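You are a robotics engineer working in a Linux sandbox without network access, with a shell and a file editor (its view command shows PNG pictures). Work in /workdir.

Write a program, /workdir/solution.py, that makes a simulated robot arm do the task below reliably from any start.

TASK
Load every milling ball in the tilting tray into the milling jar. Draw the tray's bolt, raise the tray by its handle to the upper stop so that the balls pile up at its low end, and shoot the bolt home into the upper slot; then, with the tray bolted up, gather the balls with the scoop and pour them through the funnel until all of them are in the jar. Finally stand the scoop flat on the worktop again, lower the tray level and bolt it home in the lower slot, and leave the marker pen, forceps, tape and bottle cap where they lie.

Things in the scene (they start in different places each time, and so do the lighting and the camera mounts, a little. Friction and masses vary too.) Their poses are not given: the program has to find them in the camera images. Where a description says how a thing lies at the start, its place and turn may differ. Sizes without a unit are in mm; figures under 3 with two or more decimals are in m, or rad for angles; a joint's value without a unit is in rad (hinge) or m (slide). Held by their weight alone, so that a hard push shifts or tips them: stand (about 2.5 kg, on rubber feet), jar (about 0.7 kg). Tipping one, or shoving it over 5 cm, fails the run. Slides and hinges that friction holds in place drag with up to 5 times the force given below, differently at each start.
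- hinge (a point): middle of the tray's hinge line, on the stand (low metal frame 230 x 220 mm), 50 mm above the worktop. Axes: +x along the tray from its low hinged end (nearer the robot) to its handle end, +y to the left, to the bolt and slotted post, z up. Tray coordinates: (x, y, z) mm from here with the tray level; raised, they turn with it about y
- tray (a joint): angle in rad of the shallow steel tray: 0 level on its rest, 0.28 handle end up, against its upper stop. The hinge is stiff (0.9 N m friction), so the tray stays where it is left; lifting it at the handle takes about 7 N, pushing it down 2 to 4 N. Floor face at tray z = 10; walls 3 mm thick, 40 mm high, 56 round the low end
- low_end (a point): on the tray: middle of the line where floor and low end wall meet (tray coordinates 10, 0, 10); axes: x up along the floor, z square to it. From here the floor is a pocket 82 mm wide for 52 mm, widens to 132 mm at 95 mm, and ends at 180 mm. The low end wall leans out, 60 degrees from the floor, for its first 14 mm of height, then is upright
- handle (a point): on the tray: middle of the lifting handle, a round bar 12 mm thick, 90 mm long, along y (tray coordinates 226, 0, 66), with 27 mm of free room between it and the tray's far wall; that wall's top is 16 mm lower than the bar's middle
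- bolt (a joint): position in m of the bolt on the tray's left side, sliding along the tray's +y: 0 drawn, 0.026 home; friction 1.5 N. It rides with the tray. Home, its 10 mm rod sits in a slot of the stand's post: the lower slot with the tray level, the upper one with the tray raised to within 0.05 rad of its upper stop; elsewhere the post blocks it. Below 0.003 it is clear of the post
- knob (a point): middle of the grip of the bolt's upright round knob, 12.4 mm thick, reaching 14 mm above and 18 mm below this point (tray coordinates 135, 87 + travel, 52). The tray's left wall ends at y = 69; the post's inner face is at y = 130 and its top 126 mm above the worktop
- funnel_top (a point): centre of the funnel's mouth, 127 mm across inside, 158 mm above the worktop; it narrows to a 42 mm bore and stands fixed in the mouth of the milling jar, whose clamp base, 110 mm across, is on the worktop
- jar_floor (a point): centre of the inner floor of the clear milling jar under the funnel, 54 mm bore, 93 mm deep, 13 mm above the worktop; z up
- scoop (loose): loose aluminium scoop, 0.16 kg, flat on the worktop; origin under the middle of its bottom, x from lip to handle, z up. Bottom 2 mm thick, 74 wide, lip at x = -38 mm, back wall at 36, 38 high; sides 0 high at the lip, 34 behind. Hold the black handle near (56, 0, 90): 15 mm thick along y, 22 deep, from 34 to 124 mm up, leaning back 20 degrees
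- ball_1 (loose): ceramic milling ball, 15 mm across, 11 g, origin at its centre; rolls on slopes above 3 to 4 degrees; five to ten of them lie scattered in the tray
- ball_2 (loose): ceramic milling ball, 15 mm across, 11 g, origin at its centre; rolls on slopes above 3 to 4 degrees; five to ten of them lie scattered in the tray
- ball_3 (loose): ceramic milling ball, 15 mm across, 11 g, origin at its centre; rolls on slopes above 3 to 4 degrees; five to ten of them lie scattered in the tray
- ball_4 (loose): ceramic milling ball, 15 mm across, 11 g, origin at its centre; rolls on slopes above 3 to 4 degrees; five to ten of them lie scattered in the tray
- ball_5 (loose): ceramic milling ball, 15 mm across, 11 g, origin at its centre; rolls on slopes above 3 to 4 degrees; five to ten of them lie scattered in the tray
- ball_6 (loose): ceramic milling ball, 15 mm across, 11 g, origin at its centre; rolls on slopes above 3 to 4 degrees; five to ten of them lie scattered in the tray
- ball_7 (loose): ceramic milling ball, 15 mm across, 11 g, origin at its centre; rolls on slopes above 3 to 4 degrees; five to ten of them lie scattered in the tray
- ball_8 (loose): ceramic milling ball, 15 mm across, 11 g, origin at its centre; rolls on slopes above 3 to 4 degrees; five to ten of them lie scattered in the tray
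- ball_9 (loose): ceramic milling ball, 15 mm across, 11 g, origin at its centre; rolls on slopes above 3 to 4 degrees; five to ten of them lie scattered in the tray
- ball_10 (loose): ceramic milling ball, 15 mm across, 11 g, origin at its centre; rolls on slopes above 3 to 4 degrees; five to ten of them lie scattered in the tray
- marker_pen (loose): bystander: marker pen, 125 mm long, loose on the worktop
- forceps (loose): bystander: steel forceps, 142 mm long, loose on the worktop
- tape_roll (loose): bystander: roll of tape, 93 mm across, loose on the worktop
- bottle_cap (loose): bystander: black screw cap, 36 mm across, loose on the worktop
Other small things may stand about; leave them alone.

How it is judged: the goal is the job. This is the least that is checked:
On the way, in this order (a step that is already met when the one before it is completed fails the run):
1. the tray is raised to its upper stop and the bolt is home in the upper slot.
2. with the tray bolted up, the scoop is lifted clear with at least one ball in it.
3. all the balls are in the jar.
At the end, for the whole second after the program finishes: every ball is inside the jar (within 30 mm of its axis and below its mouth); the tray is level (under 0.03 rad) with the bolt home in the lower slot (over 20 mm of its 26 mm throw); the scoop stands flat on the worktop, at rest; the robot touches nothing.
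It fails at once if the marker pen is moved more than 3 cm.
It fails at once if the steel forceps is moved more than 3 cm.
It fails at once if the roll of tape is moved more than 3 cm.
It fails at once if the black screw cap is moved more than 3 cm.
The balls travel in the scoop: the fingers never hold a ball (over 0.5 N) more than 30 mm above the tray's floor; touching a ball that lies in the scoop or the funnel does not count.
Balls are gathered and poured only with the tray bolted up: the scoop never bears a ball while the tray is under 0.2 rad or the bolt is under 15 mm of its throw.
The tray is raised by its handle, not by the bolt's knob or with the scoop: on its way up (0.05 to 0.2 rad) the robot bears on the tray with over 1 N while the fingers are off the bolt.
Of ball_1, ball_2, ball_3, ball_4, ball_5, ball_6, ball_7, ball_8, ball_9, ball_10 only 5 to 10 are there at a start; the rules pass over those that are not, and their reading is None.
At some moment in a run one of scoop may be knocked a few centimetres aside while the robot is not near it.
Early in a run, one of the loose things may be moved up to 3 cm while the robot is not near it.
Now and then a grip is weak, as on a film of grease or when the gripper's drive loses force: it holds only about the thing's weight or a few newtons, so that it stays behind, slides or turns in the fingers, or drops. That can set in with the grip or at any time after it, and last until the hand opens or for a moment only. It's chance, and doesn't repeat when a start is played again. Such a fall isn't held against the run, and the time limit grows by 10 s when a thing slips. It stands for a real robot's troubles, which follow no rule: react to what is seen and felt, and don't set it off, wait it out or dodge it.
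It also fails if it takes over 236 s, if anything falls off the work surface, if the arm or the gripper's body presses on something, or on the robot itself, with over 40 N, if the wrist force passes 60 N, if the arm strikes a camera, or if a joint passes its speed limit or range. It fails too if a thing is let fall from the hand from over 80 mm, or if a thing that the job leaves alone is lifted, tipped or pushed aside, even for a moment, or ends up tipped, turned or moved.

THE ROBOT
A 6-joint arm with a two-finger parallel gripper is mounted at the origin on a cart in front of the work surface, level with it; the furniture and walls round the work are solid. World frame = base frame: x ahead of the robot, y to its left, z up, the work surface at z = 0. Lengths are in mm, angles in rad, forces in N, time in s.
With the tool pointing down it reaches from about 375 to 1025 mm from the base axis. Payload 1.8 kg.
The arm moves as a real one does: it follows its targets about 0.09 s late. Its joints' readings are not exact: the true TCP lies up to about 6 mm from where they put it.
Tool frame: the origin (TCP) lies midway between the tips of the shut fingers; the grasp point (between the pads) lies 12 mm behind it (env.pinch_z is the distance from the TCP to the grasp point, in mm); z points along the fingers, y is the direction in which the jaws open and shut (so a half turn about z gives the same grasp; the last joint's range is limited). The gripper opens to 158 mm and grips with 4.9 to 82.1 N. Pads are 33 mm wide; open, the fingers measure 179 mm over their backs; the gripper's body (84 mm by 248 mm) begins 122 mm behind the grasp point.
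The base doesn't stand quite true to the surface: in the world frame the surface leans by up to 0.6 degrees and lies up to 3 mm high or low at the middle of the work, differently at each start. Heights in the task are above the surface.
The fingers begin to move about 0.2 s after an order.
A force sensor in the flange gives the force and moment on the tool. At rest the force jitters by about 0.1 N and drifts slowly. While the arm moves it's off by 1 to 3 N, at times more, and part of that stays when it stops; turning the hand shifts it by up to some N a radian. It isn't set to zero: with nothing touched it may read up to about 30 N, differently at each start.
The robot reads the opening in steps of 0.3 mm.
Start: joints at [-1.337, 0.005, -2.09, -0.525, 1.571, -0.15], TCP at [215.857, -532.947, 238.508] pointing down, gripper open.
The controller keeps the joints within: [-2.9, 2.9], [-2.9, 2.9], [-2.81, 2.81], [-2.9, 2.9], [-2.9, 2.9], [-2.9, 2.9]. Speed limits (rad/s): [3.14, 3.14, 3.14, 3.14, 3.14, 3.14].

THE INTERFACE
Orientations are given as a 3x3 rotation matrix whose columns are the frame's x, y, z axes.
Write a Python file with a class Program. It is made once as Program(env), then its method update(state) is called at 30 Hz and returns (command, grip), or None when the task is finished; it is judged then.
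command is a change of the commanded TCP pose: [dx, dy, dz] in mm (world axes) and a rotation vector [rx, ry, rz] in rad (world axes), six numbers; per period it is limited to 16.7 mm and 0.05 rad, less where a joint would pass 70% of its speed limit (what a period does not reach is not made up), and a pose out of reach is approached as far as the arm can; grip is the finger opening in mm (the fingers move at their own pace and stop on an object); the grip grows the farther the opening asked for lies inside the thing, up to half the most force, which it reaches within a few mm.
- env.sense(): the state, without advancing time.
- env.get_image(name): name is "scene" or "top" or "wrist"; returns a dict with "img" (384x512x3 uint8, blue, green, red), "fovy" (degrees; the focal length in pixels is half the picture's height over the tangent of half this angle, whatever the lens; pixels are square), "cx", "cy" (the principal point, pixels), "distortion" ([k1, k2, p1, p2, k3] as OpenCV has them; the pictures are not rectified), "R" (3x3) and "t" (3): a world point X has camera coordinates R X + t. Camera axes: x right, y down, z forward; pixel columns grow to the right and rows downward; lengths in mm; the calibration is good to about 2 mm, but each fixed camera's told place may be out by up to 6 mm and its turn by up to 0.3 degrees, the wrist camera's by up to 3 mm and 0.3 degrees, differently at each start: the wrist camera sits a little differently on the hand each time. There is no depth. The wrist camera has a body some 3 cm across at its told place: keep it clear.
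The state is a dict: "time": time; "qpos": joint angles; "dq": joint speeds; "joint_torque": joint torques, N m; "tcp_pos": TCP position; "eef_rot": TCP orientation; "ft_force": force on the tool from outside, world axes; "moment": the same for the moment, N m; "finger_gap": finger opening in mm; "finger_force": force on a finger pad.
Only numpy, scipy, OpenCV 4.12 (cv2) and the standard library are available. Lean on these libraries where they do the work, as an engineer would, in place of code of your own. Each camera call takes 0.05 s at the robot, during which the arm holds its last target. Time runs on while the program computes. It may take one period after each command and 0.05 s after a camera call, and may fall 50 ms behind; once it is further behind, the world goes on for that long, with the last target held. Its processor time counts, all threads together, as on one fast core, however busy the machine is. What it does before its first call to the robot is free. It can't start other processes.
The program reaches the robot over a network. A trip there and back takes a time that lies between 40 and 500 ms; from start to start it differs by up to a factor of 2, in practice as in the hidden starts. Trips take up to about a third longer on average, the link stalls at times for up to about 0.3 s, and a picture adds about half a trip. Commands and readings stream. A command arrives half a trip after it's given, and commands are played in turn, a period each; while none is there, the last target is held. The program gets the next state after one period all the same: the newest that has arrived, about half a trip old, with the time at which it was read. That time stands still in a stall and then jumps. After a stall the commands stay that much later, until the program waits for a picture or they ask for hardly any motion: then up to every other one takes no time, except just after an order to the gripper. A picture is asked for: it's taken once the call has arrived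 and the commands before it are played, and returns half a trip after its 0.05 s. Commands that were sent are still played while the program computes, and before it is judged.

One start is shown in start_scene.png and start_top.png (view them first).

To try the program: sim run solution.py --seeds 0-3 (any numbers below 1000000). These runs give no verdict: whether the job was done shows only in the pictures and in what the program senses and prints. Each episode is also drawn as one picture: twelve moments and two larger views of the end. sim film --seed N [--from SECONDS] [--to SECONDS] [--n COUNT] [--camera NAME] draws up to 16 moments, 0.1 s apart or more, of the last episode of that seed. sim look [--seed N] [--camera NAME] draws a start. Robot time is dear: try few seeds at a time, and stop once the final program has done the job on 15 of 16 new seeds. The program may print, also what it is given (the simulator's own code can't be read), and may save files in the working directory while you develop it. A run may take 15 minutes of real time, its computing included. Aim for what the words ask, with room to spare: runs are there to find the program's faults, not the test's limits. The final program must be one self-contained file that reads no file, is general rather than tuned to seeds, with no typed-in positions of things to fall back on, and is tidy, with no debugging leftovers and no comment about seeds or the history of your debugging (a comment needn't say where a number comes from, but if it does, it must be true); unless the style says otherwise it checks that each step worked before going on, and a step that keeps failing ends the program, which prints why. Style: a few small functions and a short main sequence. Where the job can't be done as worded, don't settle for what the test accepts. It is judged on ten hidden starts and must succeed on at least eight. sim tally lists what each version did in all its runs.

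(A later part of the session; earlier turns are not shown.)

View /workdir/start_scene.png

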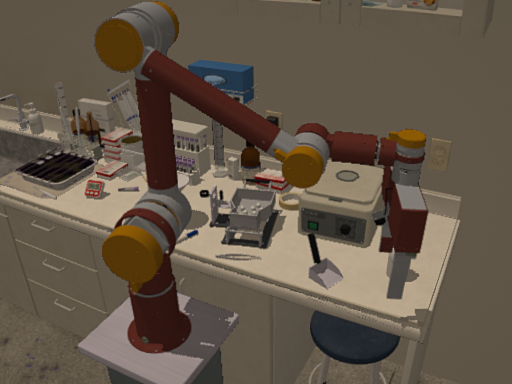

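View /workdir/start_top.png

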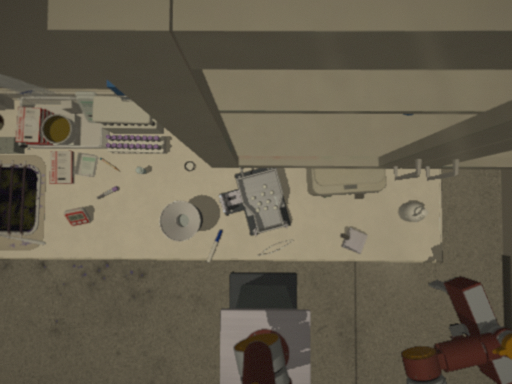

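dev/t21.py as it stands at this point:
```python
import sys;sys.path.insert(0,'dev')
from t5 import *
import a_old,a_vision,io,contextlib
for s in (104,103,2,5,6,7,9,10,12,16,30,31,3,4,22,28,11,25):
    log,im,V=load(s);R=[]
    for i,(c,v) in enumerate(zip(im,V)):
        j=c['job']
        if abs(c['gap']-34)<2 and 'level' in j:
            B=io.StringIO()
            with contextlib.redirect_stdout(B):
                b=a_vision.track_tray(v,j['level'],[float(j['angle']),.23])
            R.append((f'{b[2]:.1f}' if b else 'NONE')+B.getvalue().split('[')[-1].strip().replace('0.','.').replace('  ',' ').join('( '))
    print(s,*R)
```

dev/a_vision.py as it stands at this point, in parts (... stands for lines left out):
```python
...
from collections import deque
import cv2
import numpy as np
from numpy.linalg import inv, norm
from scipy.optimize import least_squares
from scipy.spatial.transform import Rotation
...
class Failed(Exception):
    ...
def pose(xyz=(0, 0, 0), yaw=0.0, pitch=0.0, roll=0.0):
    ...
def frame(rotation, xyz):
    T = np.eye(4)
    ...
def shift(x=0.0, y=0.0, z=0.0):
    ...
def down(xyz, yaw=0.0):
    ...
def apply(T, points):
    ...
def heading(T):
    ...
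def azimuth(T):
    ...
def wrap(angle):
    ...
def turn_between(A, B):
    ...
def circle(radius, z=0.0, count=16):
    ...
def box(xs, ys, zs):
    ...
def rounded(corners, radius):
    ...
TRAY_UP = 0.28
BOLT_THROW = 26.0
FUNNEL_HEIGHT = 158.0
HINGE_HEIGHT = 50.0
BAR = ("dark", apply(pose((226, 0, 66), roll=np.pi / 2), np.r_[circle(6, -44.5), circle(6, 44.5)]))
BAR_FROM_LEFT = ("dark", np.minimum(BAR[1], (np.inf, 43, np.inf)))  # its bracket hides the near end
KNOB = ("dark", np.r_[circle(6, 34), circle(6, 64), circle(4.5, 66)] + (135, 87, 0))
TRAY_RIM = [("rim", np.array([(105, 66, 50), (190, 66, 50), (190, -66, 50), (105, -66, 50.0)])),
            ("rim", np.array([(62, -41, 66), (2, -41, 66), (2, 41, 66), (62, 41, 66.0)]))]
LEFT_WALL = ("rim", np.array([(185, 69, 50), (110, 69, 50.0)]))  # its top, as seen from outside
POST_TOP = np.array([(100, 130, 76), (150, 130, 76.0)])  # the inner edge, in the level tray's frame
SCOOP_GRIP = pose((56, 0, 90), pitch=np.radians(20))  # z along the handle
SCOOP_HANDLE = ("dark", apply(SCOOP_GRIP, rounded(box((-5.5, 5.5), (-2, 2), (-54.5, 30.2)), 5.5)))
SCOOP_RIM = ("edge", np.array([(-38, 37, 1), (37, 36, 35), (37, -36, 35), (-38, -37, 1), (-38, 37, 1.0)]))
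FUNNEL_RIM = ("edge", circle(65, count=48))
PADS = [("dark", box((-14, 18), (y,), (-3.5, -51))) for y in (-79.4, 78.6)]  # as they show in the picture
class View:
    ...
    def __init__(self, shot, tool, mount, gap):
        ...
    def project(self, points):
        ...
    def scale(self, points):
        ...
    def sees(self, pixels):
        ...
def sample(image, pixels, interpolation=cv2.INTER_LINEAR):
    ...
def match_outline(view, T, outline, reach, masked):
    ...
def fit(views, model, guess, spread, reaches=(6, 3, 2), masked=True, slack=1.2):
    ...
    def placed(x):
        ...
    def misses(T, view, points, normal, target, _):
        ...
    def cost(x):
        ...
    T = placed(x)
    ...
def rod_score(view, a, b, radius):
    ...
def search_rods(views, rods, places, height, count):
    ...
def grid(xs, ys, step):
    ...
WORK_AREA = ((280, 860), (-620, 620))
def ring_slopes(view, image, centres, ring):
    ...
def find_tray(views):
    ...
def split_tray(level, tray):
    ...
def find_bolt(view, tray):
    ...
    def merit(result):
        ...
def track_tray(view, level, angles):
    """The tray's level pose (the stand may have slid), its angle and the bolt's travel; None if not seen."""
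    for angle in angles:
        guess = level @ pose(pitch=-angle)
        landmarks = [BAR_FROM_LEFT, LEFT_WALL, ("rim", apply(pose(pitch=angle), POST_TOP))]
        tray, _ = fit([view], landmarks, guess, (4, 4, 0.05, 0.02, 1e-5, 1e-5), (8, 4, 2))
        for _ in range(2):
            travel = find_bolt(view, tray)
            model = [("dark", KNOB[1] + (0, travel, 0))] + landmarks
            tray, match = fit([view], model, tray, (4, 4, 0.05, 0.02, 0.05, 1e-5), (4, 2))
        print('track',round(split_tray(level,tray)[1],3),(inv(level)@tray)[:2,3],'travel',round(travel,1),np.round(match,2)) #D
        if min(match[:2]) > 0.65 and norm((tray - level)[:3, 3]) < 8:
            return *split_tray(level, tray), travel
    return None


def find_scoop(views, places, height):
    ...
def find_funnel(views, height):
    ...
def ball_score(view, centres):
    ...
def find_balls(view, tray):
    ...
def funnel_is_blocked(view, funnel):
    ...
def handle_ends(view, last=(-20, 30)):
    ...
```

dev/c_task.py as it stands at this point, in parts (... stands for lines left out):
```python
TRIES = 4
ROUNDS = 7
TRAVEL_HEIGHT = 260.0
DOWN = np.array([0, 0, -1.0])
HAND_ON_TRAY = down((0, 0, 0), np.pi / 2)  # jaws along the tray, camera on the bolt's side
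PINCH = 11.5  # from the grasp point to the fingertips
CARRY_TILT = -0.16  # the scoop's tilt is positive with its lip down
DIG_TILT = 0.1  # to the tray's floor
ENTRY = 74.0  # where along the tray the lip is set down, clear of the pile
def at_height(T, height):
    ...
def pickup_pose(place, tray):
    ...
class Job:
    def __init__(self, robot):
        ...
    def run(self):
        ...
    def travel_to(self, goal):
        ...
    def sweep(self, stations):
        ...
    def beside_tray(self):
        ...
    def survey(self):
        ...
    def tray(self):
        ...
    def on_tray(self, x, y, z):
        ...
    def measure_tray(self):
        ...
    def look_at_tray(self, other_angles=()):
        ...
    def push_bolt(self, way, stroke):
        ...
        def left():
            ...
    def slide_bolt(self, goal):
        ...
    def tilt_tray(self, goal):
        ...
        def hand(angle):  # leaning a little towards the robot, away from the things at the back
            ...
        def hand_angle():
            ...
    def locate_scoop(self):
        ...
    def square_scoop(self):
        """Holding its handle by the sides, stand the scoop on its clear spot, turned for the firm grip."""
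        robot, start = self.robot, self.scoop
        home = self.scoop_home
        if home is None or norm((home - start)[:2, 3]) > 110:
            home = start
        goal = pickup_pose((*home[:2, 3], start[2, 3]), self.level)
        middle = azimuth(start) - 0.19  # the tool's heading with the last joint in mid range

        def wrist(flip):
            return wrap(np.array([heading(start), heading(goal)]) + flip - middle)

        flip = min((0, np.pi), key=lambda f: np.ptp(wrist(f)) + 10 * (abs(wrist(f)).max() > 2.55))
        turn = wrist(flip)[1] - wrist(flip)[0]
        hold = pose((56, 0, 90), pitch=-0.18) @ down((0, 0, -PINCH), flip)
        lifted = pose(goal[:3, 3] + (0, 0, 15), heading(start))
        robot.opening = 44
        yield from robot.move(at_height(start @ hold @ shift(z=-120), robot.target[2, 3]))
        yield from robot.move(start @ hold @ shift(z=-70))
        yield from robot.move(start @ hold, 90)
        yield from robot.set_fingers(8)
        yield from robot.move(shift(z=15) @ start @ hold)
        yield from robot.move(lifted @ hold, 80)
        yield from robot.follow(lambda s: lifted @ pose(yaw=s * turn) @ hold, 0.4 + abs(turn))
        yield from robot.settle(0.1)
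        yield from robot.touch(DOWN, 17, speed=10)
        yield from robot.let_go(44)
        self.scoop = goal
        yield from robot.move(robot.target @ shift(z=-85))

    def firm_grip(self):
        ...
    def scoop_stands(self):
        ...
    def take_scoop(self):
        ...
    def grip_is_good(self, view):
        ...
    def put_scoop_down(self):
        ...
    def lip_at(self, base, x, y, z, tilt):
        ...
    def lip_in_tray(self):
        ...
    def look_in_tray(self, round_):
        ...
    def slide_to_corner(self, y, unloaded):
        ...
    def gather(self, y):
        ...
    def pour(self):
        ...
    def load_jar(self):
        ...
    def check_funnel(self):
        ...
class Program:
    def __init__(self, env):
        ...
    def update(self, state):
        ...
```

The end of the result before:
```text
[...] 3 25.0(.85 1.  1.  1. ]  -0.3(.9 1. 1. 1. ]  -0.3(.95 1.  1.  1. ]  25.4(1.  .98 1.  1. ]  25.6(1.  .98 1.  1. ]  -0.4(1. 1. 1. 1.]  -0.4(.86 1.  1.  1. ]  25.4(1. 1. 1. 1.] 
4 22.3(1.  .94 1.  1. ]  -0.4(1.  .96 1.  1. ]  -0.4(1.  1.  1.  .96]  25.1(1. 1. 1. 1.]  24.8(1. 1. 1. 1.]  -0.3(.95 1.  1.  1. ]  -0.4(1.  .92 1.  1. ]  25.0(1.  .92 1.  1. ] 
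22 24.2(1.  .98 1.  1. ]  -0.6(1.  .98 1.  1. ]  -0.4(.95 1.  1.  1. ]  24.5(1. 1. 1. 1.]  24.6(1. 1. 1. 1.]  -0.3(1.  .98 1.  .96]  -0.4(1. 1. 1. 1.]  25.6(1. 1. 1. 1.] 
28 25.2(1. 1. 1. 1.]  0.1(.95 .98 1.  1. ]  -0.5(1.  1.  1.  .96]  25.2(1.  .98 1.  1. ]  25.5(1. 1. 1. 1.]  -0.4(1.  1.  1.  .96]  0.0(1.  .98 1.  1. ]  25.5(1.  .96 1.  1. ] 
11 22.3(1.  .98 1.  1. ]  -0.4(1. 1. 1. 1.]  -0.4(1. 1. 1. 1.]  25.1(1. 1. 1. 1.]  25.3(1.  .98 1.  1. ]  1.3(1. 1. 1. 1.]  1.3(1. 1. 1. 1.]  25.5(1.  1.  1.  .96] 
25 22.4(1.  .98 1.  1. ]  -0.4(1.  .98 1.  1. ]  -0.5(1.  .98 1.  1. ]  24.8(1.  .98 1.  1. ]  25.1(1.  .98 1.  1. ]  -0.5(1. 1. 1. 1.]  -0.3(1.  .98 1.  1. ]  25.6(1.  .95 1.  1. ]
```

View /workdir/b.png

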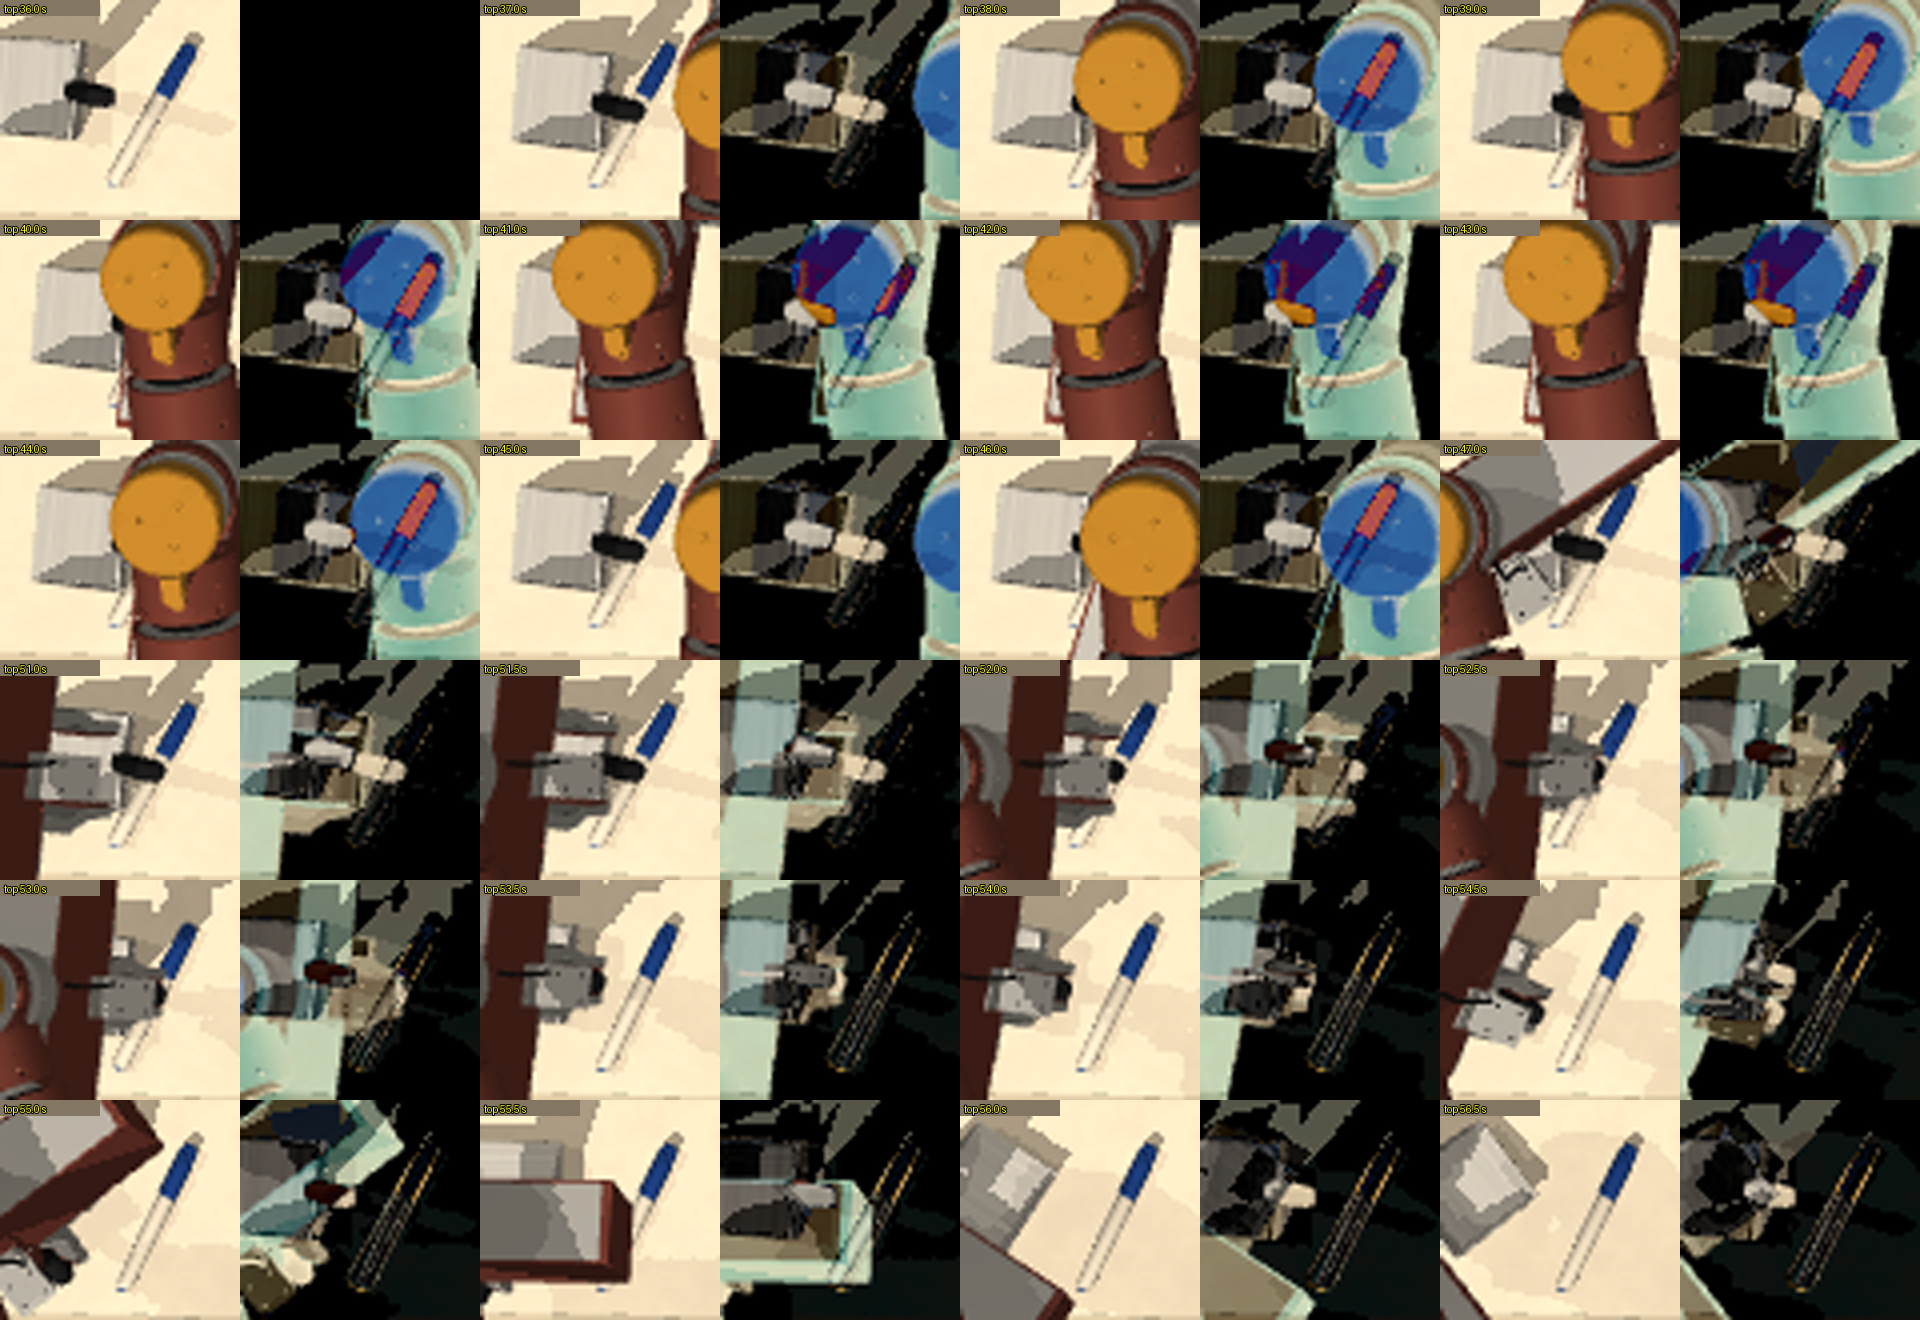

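```bash
cd /workdir; cat > dev/mv.py <<'E'
import sys,subprocess,cv2,numpy as np
out=[]
def fr(s,a,b):
    I=cv2.imread(subprocess.run(f'sim film --seed {s} --camera top --n 4 --from {a} --to {b}',shell=True,capture_output=True,text=True).stdout.split()[-1])
    return [I[:450,:600],I[:450,600:],I[450:,:600],I[450:,600:]]
for s in eval(sys.argv[1]):
    F=fr(s,0,57)+fr(s,88,103)+fr(s,107,125);A=F[0]
    D=np.min([cv2.absdiff(A,B).max(2) for B in F[4:]],0)
    out.append(np.hstack([cv2.resize(x[130:340,30:560],None,fx=1.9,fy=1.9) for x in(A,np.dstack([np.minimum(D.astype(int)*3,255).astype('uint8')]*3))]))
cv2.imwrite('b.png',np.vstack(out))
E
python3 dev/mv.py 105,106,107
```

View /workdir/b.png

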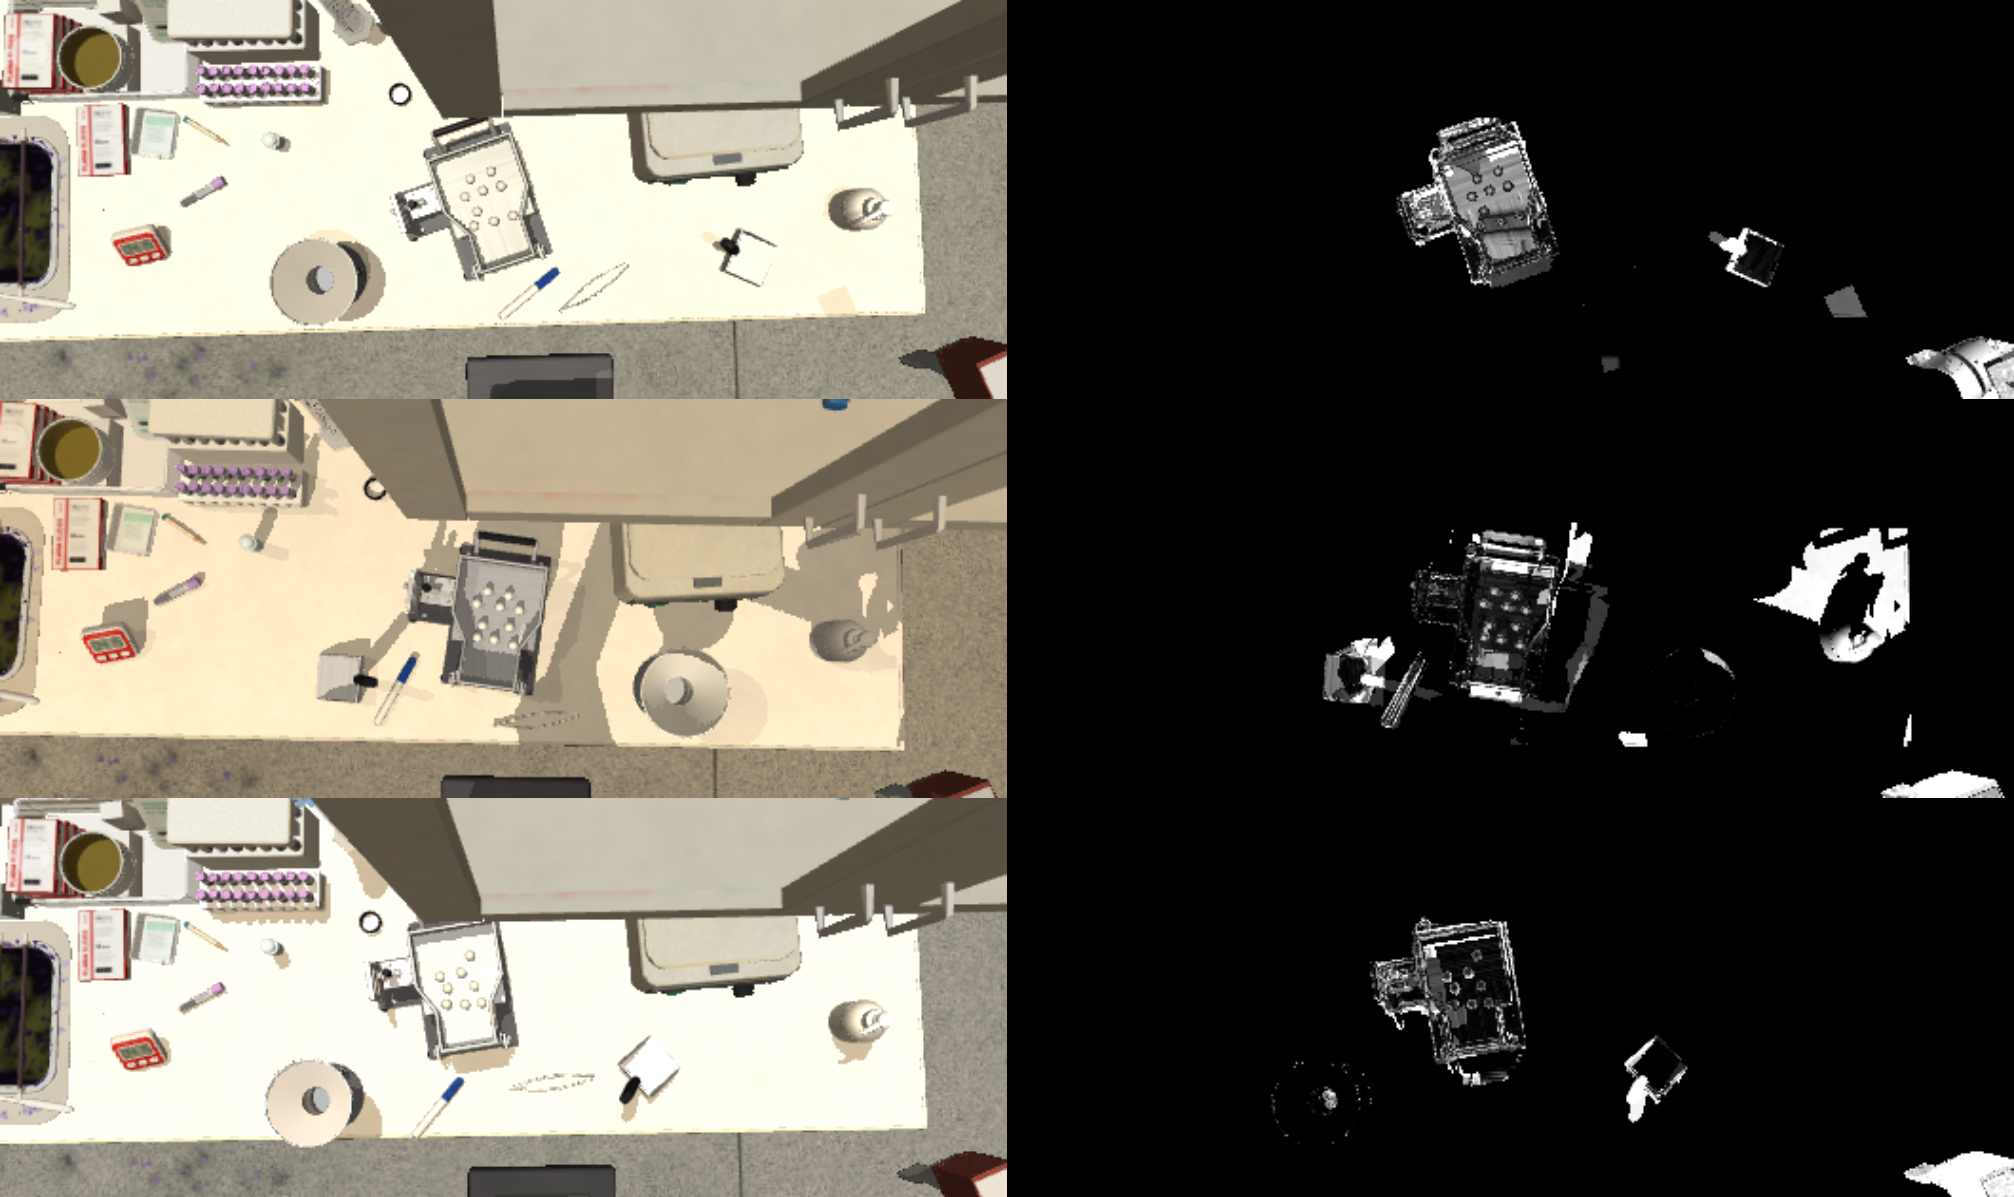

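```bash
cd /workdir; sim film --seed 106 --camera wrist --n 12 --from 52.3 --to 53.4;  for r in "36.1 36.4" "36.5 36.8" "52.8 53.1" "53.2 53.5"; do set -- $r; sim film --seed 106 --camera top --n 4 --from $1 --to $2; done >/dev/null;  python3 -c "
import cv2,numpy as np,glob,os
F=sorted(glob.glob('pics/*'),key=os.path.getmtime)[-5:];out=[];A=cv2.imread('pics/part_23_106.png')[:450,:600]
for f in F[1:]:
    I=cv2.imread(f);row=[]
    for B in (I[:450,:600],I[:450,600:],I[450:,:600],I[450:,600:]):
        c=lambda x:cv2.resize(x[255:310,200:260],None,fx=4,fy=4,interpolation=cv2.INTER_CUBIC)
        t=c(B);t[:16,:100]=B[:16,:100];row+=[t,c(cv2.absdiff(A,B))]
    out.append(np.hstack(row))
W=cv2.imread(F[0]);out.append(cv2.resize(W,(1920,W.shape[0]*1920//W.shape[1])))
cv2.imwrite('b.png',np.vstack(out))"
```

View /workdir/b.png

```text
picture: /workdir/pics/part_45_106.png
```

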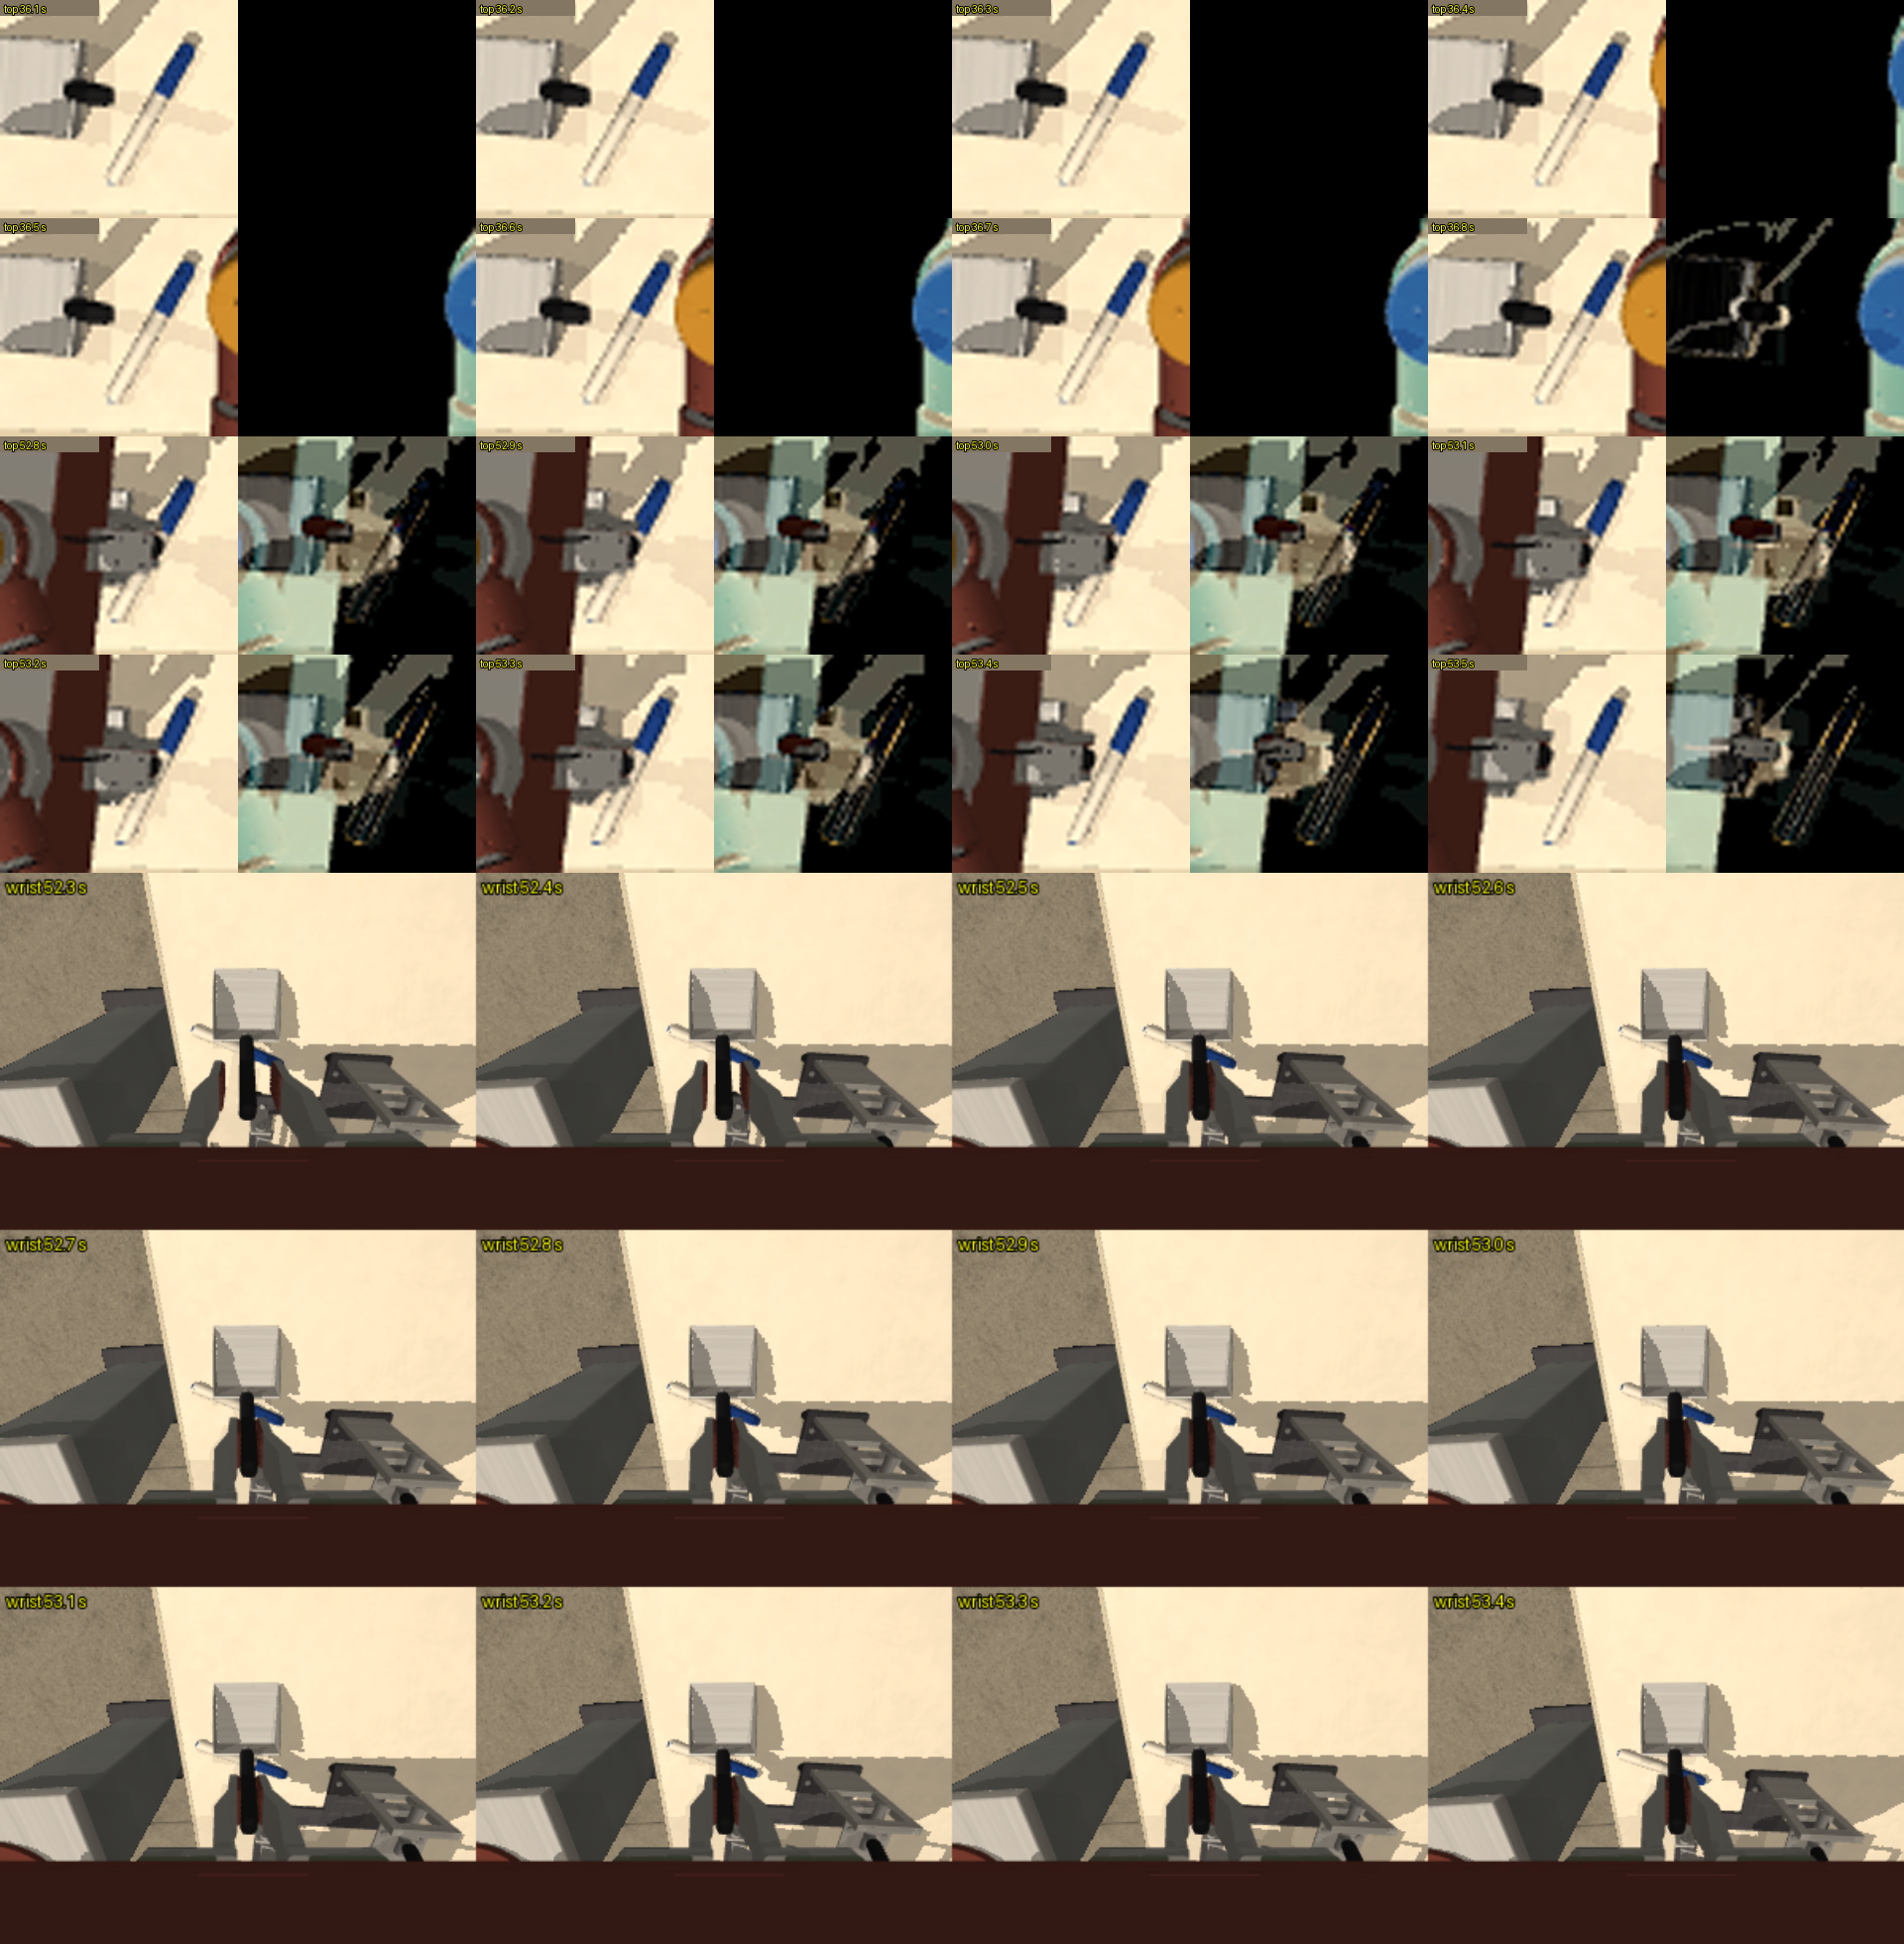

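```bash
cd /workdir; python3 - <<'E'
p='dev/a_vision.py';s=open(p).read()
s=s.replace('''        tray, _ = fit([view], landmarks, guess, (4, 4, 0.05, 0.02, 1e-5, 1e-5), (8, 4, 2))
''','''        guess, _ = fit([view], [BAR_FROM_LEFT], guess, (4, 0.05, 0.05, 0.005, 1e-5, 1e-5), (8, 4))
        tray, _ = max((fit([view], landmarks, guess @ shift(y=y), (4, 4, 0.05, 0.02, 1e-5, 1e-5), (3, 2))
                       for y in (0, -2.5, 2.5, -5, 5)), key=lambda result: sum(result[1]))
''').replace("(4, 4, 0.05, 0.02, 0.05, 1e-5), (4, 2))","(4, 4, 0.05, 0.02, 0.05, 1e-5), (3, 2))")
open(p,'w').write(s)
p='dev/c_task.py';s=open(p).read()
s=s.replace('''        lifted = pose(goal[:3, 3] + (0, 0, 15), heading(start))
''','''        lifted = pose(goal[:3, 3] + (0, 0, 22), heading(start))
        back = (goal - start)[:2, 3]
        back *= min(1, 12 / (norm(back) + 1e-6))  # off whatever it was knocked against
''').replace("robot.move(shift(z=15) @ start @ hold)","robot.move(shift(*back, 22) @ start @ hold)")
s=s.replace('''0.4 + abs(turn))
        yield from robot.settle(0.1)
        yield from robot.touch(DOWN, 17, speed=10)''','''0.4 + abs(turn))
        yield from robot.move(shift(z=12) @ goal @ hold)
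        yield from robot.settle(0.1)
        yield from robot.touch(DOWN, 14, speed=10)''')
open(p,'w').write(s)
E
time python3 dev/t21.py
```

```text
104 22.0(.85 .98 1.  1. ]  3.1(1.  .98 1.  .61]  3.1(1.  .82 1.  1. ]  25.4(.95 .78 1.  1. ]  25.5(.95 .87 .97 .96]  -0.1(1.  .96 1.  .83]  -0.3(1.  .98 1.  1. ]  25.2(.9 .96 1.  .75]  25.8(1.  .96 .97 .81]  26.1(1.  1.  .94 .85]  25.9(1.  .96 1.  .81] 
103 22.0(1.  .96 1.  1. ]  -0.3(.81 .96 1.  1. ]  -0.2(.95 1.  1.  1. ]  25.1(.95 1.  1.  1. ]  25.2(1. 1. 1. 1.]  -0.5(.95 1.  1.  1. ]  -0.2(.9 .98 1.  1. ]  26.0(.9 1. 1. 1. ] 
2 21.5(1. 1. 1. 1.]  -0.5(1. 1. 1. 1.]  -0.5(.95 .98 1.  .96]  25.1(.95 1.  1.  1. ]  25.4(.9 .98 1.  1. ]  -0.6(1. 1. 1. 1.]  -0.4(1. 1. 1. 1.]  25.3(1. 1. 1. 1.] 
5 21.9(1.  1.  1.  .52]  -0.2(1.  1.  1.  .63]  -0.3(1.  .98 1.  .91]  25.5(1.  .98 1.  1. ]  25.5(1.  .96 1.  .79]  -0.3(1.  .96 1.  1. ]  -0.4(1.  1.  1.  .59]  25.6(1.  1.  1.  .56] 
6 22.7(1. 1. 1. 1.]  -0.3(1. 1. 1. 1.]  -0.6(1.  1.  1.  .87]  24.0(1. 1. 1. 1.]  24.1(1. 1. 1. 1.]  -0.4(1.  1.  1.  .61]  -0.4(1.  1.  1.  .64]  25.6(1.  .98 1.  1. ] 
7 22.5(1. 1. 1. 1.]  -0.1(1. 1. 1. 1.]  -0.3(1.  .98 1.  1. ]  25.4(.95 .92 1.  1. ]  25.7(1. 1. 1. 1.]  -0.3(1. 1. 1. 1.]  -0.4(1. 1. 1. 1.]  25.6(1. 1. 1. 1.] 
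9 24.7(1. 1. 1. 1.]  -0.2(1. 1. 1. 1.]  -0.3(1.  .85 1.  1. ]  25.5(1.  .84 1.  1. ]  25.5(1. 1. 1. 1.]  -0.3(1. 1. 1. 1.]  -0.4(.9 1. 1. 1. ]  25.7(1. 1. 1. 1.] 
10 24.9(1.  .86 1.  .96]  -0.4(1.  .96 1.  .81]  0.1(1.  .98 1.  1. ]  25.6(1.  .98 1.  .74]  25.7(1.  .98 1.  .74]  -0.0(1.  .96 1.  1. ]  -0.4(1.  .98 1.  .96]  25.7(1.  .98 1.  .89] 
12 24.1(.95 1.  1.  1. ]  -0.3(1.  .98 1.  .96]  -0.3(1.  1.  1.  .83]  25.5(1. 1. 1. 1.]  25.6(1.  .98 1.  .96]  -0.3(1.  .98 1.  .48]  -0.4(1. 1. 1. 1.]  25.2(1. 1. 1. 1.] 
16 25.1(.9 .94 1.  1. ]  -0.1(.95 .96 1.  1. ]  -0.3(1. 1. 1. 1.]  25.5(1.  .98 1.  1. ]  25.5(1.  1.  1.  .92]  -0.5(.86 1.  1.  1. ]  -0.5(1.  .96 1.  .96]  25.4(1.  .98 1.  1. ] 
30 25.2(1.  .96 .97 .67]  -0.3(.95 .98 1.  .63]  0.1(1.  .98 1.  .65]  25.4(1.  .98 1.  .65]  26.4(1.  .96 .97 .58]  0.4(1.  1.  1.  .87]  -0.3(1.  .98 1.  .63]  25.4(1.  1.  .83 .96] 
31 23.3(1. 1. 1. 1.]  -0.0(1. 1. 1. 1.]  -0.4(.95 1.  1.  1. ]  25.4(1.  1.  1.  .91]  25.4(1.  .98 1.  1. ]  -0.3(1.  1.  1.  .96]  -0.1(1.  .98 1.  1. ]  25.6(1. 1. 1. 1.] 
3 25.2(.85 1.  1.  1. ]  -0.3(.9 1. 1. 1. ]  -0.3(.95 1.  1.  1. ]  25.4(1.  .98 1.  1. ]  25.6(1.  .98 1.  1. ]  -0.3(1. 1. 1. 1.]  -0.3(.86 1.  1.  1. ]  25.5(1. 1. 1. 1.] 
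4 22.4(1.  .94 1.  1. ]  -0.4(1.  .96 1.  1. ]  -0.4(1.  1.  1.  .96]  25.1(1. 1. 1. 1.]  24.8(1. 1. 1. 1.]  -0.3(.95 1.  1.  1. ]  -0.4(1.  .92 1.  1. ]  25.0(.95 .92 1.  1. ] 
22 24.1(1.  .98 1.  1. ]  -0.6(1.  .98 1.  1. ]  -0.3(.95 1.  1.  1. ]  24.5(1. 1. 1. 1.]  24.7(1. 1. 1. 1.]  -0.3(1.  .98 1.  .96]  -0.4(1. 1. 1. 1.]  25.6(1. 1. 1. 1.] 
28 25.3(1. 1. 1. 1.]  0.1(.9 .98 1.  1. ]  -0.5(1.  1.  1.  .96]  25.2(1.  .98 1.  1. ]  25.5(1. 1. 1. 1.]  -0.4(1.  1.  1.  .96]  -0.0(1.  .96 1.  1. ]  25.5(1.  .98 1.  1. ] 
11 22.3(1. 1. 1. 1.]  -0.4(1. 1. 1. 1.]  -0.4(1. 1. 1. 1.]  25.1(1. 1. 1. 1.]  25.3(1.  .98 1.  1. ]  1.3(1. 1. 1. 1.]  1.3(1. 1. 1. 1.]  25.5(1. 1. 1. 1.] 
25 22.5(1.  .98 1.  1. ]  -0.4(1.  .98 1.  1. ]  -0.5(1.  .98 1.  1. ]  24.7(1.  .98 1.  1. ]  25.1(1.  .98 1.  1. ]  -0.5(1. 1. 1. 1.]  -0.3(1.  .98 1.  1. ]  25.6(1.  .95 1.  1. ] 

real	1m8.994s
user	1m8.846s
sys	0m0.464s
```

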